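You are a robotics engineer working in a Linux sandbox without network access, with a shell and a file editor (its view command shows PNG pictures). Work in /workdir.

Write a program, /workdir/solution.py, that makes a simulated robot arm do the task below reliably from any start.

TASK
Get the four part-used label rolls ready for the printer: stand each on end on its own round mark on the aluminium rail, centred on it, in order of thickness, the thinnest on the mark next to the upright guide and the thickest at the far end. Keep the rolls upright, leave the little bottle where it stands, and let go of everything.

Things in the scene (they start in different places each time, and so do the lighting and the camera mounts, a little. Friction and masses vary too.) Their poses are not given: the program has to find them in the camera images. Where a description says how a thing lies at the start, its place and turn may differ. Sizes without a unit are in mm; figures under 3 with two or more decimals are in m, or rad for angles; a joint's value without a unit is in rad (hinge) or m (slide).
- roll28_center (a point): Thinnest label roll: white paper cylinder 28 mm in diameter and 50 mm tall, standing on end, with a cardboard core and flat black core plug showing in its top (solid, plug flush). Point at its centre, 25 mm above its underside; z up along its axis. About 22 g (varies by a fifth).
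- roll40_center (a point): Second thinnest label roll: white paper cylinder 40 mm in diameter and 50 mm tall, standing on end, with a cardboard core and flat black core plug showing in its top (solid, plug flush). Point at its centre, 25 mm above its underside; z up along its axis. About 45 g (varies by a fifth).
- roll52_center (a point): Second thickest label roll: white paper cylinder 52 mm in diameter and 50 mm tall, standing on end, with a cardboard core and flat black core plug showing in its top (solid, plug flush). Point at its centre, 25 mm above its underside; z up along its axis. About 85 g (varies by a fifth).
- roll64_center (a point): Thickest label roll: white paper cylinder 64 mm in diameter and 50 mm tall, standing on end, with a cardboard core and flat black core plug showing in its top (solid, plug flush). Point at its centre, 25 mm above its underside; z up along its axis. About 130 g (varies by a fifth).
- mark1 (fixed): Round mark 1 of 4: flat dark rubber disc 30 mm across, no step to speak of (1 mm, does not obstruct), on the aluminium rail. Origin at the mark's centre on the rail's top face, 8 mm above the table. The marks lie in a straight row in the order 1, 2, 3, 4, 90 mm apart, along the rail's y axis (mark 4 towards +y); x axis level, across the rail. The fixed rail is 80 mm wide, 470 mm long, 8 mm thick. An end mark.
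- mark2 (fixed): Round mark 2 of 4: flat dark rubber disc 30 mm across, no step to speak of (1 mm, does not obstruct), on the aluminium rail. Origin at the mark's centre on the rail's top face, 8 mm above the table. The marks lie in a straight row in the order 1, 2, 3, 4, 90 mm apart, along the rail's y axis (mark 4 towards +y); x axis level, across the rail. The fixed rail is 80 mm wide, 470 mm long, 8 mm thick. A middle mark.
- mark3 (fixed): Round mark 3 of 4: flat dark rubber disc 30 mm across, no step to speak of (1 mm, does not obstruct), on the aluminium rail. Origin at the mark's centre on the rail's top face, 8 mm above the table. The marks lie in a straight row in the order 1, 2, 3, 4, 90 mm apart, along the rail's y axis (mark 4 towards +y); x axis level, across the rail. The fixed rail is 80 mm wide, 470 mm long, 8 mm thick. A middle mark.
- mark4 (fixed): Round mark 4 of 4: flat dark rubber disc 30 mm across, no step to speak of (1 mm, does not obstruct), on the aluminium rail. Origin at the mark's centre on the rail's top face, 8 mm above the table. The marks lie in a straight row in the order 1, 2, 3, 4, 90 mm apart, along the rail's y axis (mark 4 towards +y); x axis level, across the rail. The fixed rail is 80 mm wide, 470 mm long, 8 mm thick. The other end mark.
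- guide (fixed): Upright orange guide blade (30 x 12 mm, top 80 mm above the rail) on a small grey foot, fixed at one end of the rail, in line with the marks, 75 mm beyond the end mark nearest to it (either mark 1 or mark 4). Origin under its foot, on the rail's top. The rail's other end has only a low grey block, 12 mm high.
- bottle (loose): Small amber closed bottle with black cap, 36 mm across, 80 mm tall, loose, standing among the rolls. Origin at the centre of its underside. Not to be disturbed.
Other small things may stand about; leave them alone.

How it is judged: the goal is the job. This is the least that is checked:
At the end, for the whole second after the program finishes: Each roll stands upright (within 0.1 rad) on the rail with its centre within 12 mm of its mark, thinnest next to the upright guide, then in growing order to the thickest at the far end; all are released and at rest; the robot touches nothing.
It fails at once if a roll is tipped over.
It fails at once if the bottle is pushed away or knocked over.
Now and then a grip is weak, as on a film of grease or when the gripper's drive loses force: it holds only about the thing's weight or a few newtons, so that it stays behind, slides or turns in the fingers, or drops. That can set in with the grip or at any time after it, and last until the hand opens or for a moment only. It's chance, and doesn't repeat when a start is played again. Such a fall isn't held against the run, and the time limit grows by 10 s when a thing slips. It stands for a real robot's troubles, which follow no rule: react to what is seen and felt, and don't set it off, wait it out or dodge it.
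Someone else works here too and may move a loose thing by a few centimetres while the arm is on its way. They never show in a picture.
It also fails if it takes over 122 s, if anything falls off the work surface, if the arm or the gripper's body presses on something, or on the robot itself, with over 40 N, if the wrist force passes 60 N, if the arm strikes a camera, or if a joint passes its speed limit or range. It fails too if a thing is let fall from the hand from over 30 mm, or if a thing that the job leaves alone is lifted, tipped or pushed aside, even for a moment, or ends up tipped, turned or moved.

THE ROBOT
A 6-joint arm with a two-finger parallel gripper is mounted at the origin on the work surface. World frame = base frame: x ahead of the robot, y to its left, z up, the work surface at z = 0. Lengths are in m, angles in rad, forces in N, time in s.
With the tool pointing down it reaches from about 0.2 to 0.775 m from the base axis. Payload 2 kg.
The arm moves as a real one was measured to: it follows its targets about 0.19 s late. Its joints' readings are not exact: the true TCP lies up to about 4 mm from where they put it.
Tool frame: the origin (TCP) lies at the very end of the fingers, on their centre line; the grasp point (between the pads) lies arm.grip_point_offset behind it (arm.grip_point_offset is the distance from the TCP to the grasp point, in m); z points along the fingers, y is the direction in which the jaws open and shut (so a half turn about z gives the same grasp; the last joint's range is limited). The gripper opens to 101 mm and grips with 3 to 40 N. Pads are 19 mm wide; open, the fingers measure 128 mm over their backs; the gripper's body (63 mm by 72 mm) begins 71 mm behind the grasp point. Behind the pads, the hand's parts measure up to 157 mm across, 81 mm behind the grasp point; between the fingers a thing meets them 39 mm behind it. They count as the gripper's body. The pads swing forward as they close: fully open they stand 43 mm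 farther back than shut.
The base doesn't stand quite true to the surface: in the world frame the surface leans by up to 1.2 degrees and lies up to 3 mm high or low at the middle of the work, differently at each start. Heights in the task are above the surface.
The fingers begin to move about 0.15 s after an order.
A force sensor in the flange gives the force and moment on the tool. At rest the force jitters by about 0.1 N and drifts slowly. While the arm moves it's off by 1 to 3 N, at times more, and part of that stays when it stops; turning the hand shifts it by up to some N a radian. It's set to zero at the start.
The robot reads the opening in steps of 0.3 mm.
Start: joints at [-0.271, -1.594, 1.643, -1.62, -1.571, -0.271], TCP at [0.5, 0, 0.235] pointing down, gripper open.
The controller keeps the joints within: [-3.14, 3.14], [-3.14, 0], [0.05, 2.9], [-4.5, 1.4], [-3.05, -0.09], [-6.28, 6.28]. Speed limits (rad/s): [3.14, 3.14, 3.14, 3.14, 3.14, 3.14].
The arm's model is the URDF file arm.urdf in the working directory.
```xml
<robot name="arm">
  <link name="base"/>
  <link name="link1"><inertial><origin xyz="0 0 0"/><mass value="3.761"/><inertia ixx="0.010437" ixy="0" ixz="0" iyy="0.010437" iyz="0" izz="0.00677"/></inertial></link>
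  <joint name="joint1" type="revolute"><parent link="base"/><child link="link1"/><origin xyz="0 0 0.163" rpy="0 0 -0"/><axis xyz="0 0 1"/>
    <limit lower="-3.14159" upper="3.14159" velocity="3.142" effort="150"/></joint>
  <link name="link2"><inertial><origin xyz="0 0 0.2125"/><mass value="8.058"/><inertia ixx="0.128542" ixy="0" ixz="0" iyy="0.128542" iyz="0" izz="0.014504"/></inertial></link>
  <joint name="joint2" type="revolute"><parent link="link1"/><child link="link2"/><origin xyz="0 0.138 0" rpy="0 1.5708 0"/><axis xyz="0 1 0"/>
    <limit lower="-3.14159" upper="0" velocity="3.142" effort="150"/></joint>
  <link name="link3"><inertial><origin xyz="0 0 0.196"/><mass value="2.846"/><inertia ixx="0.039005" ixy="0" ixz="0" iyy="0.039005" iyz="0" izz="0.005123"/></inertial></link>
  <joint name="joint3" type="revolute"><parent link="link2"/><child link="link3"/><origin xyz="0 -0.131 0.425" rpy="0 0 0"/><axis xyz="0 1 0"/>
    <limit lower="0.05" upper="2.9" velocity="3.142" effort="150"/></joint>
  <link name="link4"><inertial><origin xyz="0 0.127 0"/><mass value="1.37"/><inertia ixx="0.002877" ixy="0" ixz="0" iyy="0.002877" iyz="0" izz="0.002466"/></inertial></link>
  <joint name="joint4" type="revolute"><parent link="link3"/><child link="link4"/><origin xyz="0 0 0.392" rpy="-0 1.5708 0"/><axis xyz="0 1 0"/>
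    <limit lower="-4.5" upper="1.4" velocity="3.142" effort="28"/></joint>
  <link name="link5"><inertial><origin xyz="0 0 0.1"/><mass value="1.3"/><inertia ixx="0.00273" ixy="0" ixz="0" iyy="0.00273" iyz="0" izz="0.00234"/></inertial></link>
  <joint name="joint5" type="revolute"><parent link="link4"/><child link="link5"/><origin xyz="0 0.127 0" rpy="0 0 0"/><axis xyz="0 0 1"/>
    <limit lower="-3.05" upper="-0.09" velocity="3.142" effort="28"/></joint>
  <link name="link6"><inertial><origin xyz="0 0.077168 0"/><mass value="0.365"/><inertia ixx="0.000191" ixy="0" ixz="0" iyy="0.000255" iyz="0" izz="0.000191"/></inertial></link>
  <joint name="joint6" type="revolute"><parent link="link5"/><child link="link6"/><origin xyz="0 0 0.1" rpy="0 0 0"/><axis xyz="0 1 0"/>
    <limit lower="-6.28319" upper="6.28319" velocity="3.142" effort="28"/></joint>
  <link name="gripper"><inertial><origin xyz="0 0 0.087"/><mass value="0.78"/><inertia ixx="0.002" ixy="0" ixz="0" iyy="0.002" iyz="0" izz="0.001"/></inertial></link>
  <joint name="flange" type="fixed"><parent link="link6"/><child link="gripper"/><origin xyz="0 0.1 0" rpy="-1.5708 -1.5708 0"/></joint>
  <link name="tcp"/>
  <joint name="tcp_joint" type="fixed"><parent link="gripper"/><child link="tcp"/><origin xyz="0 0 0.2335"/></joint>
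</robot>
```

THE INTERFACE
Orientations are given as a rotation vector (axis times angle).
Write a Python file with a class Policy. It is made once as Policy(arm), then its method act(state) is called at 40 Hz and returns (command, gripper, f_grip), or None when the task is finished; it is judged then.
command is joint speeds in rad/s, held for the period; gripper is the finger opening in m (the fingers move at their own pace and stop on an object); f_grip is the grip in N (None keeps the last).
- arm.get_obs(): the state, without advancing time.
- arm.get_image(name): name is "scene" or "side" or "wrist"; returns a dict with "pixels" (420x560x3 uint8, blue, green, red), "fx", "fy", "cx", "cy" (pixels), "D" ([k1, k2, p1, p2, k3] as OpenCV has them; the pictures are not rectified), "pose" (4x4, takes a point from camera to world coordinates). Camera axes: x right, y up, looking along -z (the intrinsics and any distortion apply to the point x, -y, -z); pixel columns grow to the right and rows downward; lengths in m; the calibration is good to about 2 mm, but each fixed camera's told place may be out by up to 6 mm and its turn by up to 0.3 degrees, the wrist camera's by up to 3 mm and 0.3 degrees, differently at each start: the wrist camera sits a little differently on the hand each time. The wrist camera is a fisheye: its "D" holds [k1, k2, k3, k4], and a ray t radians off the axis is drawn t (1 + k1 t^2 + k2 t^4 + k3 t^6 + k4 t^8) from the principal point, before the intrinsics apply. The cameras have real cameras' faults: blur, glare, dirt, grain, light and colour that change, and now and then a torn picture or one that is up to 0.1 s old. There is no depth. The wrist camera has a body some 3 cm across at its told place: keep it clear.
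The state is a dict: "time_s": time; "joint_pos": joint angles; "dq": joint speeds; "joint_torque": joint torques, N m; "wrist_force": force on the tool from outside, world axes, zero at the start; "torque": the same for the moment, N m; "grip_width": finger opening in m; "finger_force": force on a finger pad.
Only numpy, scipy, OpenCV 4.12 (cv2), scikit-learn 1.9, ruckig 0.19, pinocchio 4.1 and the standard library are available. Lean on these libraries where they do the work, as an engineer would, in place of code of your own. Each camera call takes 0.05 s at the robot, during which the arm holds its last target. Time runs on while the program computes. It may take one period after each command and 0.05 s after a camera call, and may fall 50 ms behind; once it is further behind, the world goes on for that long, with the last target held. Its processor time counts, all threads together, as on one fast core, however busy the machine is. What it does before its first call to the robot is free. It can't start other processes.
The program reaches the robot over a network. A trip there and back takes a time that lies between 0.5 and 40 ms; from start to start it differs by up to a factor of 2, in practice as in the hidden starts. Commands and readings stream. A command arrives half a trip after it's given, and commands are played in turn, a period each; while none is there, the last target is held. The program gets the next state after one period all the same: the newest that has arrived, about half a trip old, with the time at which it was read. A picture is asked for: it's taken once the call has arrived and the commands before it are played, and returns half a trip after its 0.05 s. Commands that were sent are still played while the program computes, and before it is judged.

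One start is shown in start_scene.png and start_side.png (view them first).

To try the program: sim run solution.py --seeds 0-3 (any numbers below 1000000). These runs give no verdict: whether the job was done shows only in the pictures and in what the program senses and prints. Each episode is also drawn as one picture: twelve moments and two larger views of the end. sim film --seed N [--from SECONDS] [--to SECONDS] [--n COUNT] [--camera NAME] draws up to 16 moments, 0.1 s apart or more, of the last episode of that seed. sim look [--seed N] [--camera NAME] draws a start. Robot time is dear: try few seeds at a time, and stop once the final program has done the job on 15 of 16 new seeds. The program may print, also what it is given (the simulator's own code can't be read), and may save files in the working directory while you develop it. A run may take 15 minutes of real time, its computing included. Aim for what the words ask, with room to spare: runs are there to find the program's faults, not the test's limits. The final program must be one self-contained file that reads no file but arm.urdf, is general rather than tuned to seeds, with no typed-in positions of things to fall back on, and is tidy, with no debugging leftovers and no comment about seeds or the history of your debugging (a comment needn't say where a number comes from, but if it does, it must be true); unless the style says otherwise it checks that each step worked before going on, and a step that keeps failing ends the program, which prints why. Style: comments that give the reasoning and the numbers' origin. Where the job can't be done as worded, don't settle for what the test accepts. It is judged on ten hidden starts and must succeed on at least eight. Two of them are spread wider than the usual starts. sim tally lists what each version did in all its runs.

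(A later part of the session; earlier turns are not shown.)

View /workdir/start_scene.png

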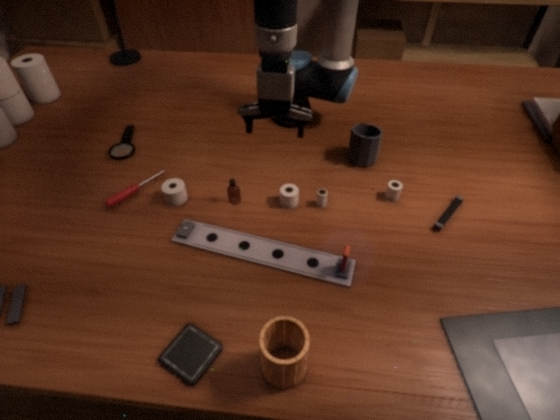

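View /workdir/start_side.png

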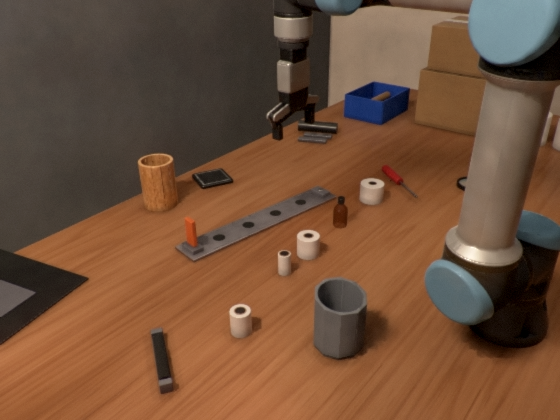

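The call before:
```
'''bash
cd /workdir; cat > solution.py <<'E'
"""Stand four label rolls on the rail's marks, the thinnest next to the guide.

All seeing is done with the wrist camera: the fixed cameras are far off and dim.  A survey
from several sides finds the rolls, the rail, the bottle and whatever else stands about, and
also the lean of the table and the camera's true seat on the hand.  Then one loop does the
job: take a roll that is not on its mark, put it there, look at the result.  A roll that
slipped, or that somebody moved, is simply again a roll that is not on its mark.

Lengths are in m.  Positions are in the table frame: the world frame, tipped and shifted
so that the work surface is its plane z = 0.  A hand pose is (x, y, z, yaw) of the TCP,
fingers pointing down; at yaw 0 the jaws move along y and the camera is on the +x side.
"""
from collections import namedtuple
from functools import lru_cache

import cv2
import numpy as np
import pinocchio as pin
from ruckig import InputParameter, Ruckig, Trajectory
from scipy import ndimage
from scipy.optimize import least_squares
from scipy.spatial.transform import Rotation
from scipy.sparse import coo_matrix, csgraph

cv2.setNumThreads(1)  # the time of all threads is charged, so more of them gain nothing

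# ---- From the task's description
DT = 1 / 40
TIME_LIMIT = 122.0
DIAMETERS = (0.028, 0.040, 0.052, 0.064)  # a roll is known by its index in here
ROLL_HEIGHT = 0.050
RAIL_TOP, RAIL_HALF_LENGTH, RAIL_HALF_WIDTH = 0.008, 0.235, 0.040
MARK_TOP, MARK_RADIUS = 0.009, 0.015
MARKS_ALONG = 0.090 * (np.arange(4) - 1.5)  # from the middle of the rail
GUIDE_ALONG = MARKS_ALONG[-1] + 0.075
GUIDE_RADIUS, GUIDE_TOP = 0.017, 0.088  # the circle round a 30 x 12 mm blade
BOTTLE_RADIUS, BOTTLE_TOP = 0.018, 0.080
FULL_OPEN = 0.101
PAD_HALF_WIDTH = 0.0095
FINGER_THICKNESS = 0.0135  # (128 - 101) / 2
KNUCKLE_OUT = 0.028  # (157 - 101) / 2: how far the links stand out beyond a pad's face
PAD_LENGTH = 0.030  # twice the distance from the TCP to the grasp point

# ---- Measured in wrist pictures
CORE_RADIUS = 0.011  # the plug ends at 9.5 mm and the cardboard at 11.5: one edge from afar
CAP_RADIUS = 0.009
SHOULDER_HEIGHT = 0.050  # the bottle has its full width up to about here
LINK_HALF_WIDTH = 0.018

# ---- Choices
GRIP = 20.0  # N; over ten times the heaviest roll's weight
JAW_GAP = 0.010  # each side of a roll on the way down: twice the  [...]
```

View /workdir/m.png

```text
data/c17992135324.pkl None t 0.6 0.47
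 seat [-2.  -0.1  0.7] [  0.6  -3.4 -10. ] table [ 6.5 -9.6 -0. ] -1.154193690716029 rail [670.5  72.1  92.6] bottle [420. -20.]
   0 [ 553.6 -130.9] (1, array([-0.6,  0. ])) (2, array([0., 0.]))
   1 [478.2 135.9] (0, array([ 0. , -0.4])) (2, array([-0.3, -1.1])) (3, array([ 0.3, -1.2])) (4, array([-0.4, -0.4])) (5, array([0., 0.]))
   2 [ 448.  -142.3] (1, array([0., 0.]))
   3 [511.7 305.6] (0, array([-0.1, -0.5])) (3, array([ 0.2, -1. ])) (4, array([-0.4, -0.5])) (5, array([0., 0.]))
   marks [262.6 293.8 206.    0.1 207.5 244.1   0.3   0.9   1.1 615.1 390.2 266.7   0.2   0.3   0.4 214.2   0.3  83.1   0.3   0.3 220.7   0.5 211.9   0.6 203.5 448.7 301.9 488.4
 373.7   0.8   0.4 193.7   0.2 461.6   0.1 188.3 178.7 465.3 253.9 198.5 199.2 486.3]
   bottle [51.6  0.   0.   0.   0.  55.6] [42.9 47.8 51.9 49.4 44.6 40.9] 0.5754051 0.5043062
   guide [array([ 6.2,  9.3, 10.2]), array([0. , 2.1, 1.3, 0.4, 0.5])]
    0 [ 0. 70.] [-79.9  25.4] 0.049 0.01
    1 [ 0.  87.9] [ 0.  89.8] 0.049 0.01
    2 [ 0.  41.1] [ 0.  94.5] 0.049 0.02
    3 [ 0.  54.4] [  0.  103.1] 0.049 0.01
data/c17992135326.pkl None t 0.4 0.45
 seat [-1.3  0.8  1.5] [ 3.6  1.2 -7.2] table [15.6  4.8  0. ] -1.8891292722151025 rail [ 625.5 -145.1  258.5] bottle [416. 100.]
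   0 [476.8  10.3] (3, array([0., 0.]))
   1 [ 353.2 -236.5] (1, array([0., 0.]))
   2 [ 485.2 -157.2] (1, array([0.3, 0.6])) (2, array([0., 0.]))
   3 [367.8 207.3] (0, array([-0. , -0.5])) (4, array([-0.1, -0.1])) (5, array([0., 0.]))
   marks [  0.5 270.9   0.4 143.8   0.3   0.2   0.2 264.7   0.2 142.9   0.2   0.4   0.3   0.5 155.8   0.4   0.3   0.3   0.5   0.6   0.7 507.1   0.9 361.3   0.8 260.8 135.2 382.6]
   bottle [57.2  0.   0.   0.  51.9 66.1] [37.5 48.2 45.3 45.2 37.9 49. ] 0.9902244 0.37406775
   guide [array([1.2, 1.7, 7.4, 8.7]), array([1.3, 1.5, 3.1, 1.6])]
    0 [ 0. 39.] [68.5 25. ] 0.049 0.01
    1 [  0.  101.6] [ 0.  87.7] 0.049 0.01
    2 [  0. 104.] [  0.  171.8] 0.049 0.01
    3 [ 0. 30.] [ 0.  96.3] 0.049 0.02
data/c17992135330.pkl None t 0.54 0.46
 seat [-1.  -0.   0.5] [  1.6  -0.4 -12.4] table [ 0.7 14.7 -0. ] -0.7713921506030917 rail [648.5 -99.5  78.2] bottle [422.  96.]
   0 [551.8 -62.2] (0, array([-0.2, -0.6])) (1, array([0.3, 0. ])) (2, array([-0.8, -1.2])) (3, array([-0.2, -1.6])) (5, array([0., 0.]))
   1 [436.7 262.8] (0, array([ 0.5, -0.3])) (2, array([-0.2, -0.1])) (3, array([ 1. , -0.6])) (4, array([ 0.9, -0.1])) (5, array([0., 0.]))
   2 [ 394.2 -185.6] (0, array([-0.4,  0.8])) (1, array([ 0.3, -1.1])) (5, array([0., 0.]))
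   3 [ 482.8 -144.7] (0, array([-0.3, -0.5])) (1, array([0.1, 0.1])) (2, array([-0.7, -1. ])) (5, array([0., 0.]))
   marks [  0.7 249.5 207.8 165.4   0.6   0.9 281.5 363.3  74.7   0.2 246.4   0.2 161.   89.9   0.2   0.2 424.8 435.1   0.4 179.2   0.3   0.5   0.7 378.7   0.4   0.3 122.6  82.7
  55.3   0.3   0.4 356.  602.5 411.6 607.6   1.1   1.  330.9 346.3 240.6 158.3 354.7]
   bottle [56.1  0.   0.   0.  49.8 61.7] [41.  45.7 47.8 42.5 37.5 40.7] 0.93611896 0.43606168
   guide [array([8.6, 8.5, 7. , 8.6, 7.8]), array([2. , 0.5, 0.5, 0.6])]
    0 [ 0.  42.6] [69.2 25.1] 0.049 0.01
    1 [ 0.  90.8] [ 0.  72.7] 0.049 0.02
    2 [ 0.  47.1] [ 0.  82.4] 0.049 0.02
    3 [ 0.  51.3] [  0.  107.4] 0.049 0.02
data/c17992135430.pkl None t 0.48 0.44
 seat [-0.1  0.4 -0. ] [  2.6   0.6 -12.8] table [15.1  0.6 -0. ] 0.3500502456900804 rail [645.2  14.2 262.2] bottle [ 416. -180.]
   0 [384.9 252.2] (0, array([ 0.1, -0.4])) (3, array([ 0.2, -1.3])) (4, array([-0.2, -0.3])) (5, array([0., 0.]))
   1 [521.4 -64.6] (0, array([-0. , -0.4])) (1, array([ 0.2, -0.7])) (2, array([-0. , -1.3])) (3, array([ 0.1, -1.4])) (5, array([0., 0.]))
   2 [475.8  26.8] (0, array([-0.1, -0.4])) (2, array([-0.9, -1.9])) (5, array([0., 0.]))
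   3 [506.5 116.3] (0, array([ 0. , -1.4])) (2, array([-0.4, -0.8])) (3, array([ 0. , -1.3])) (4, array([-0.3, -0.8])) (5, array([0., 0.]))
   marks [  0.8 123.1   0.5 185.6   0.2 168.3   0.5 212.6   0.2 118.8   0.4   0.8 539.7   0.3 138.1   0.4   0.3 177.7   0.4   0.4 127.    0.5 189.1   0.6 170.5   0.7  76.6 409.2
   0.8   0.2 148.1   0.2  70.1 501.2]
   bottle [69.5 53.3 22.1  0.   0.  59.4] [33.2 39.2 39.3 41.8 38.1 39.6] 1.1131997 0.19026187
   guide [array([4.7, 0. , 5.7, 4.5, 2.9]), array([-1.7, -0.2, -1.3, -1.1])]
    0 [ 0.  57.9] [72.2 24.9] 0.049 0.02
    1 [ 0.  33.9] [ 0.  88.6] 0.049 0.01
    2 [23.1 25.8] [23.1 92.2] 0.049 0.01
    3 [17.8 25.4] [17.8 59.6] 0.049 0.02
data/c17992135431.pkl None t 0.51 0.45
 seat [-1.7  0.7 -0.7] [  1.8  -0.9 -10.7] table [ 5.4 20.2  0. ] 1.6506402713364776 rail [638.6  68.2 266.6] bottle [ 464. -138.]
   0 [552.2 109.9] (0, array([-1.4, -1.3])) (2, array([-0.8, -0.9])) (4, array([-0.6, -0.8])) (5, array([0., 0.]))
   1 [538.  330.1] (0, array([-0.4, -0.6])) (3, array([-0.3, -1.6])) (4, array([-0.6, -1.1])) (5, array([0., 0.]))
   2 [ 417.7 -211. ] (1, array([-0. ,  0.6])) (2, array([0., 0.]))
   3 [477.   56.8] (0, array([-0.2, -0.5])) (3, array([-0.4, -0.9])) (4, array([-0.4, -0.3])) (5, array([0., 0.]))
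   marks [285.5 203.3   0.5   0.3 175.3   0.1   0.1  74.5  87.6 197.  259.    0.2   0.5   0.8 380.3   0.4   0.4   0.5   0.5   0.4   0.4 180.9   0.7   0.9  70.2 152.2 186.5 527.5
   1.    0.6   0.3 162.5 275.8 165.9 382.  188.9 495.3]
   bottle [65.  66.6 62.   0.   0.  54.8] [53.4 40.2 36.5 48.5 45.  45. ] 1.5252876 0.3938413
   guide [array([7.3, 2.5, 6.9, 3.5, 7.2]), array([0.3, 0.2, 0.1, 0.3])]
    0 [ 0.  35.5] [77. 25.] 0.049 0.01
    1 [ 0.  38.1] [ 0.  65.5] 0.049 0.01
    2 [28.1 25.8] [28.1 56.4] 0.049 0.02
    3 [ 0.  51.7] [  0.  125.2] 0.049 0.01
```

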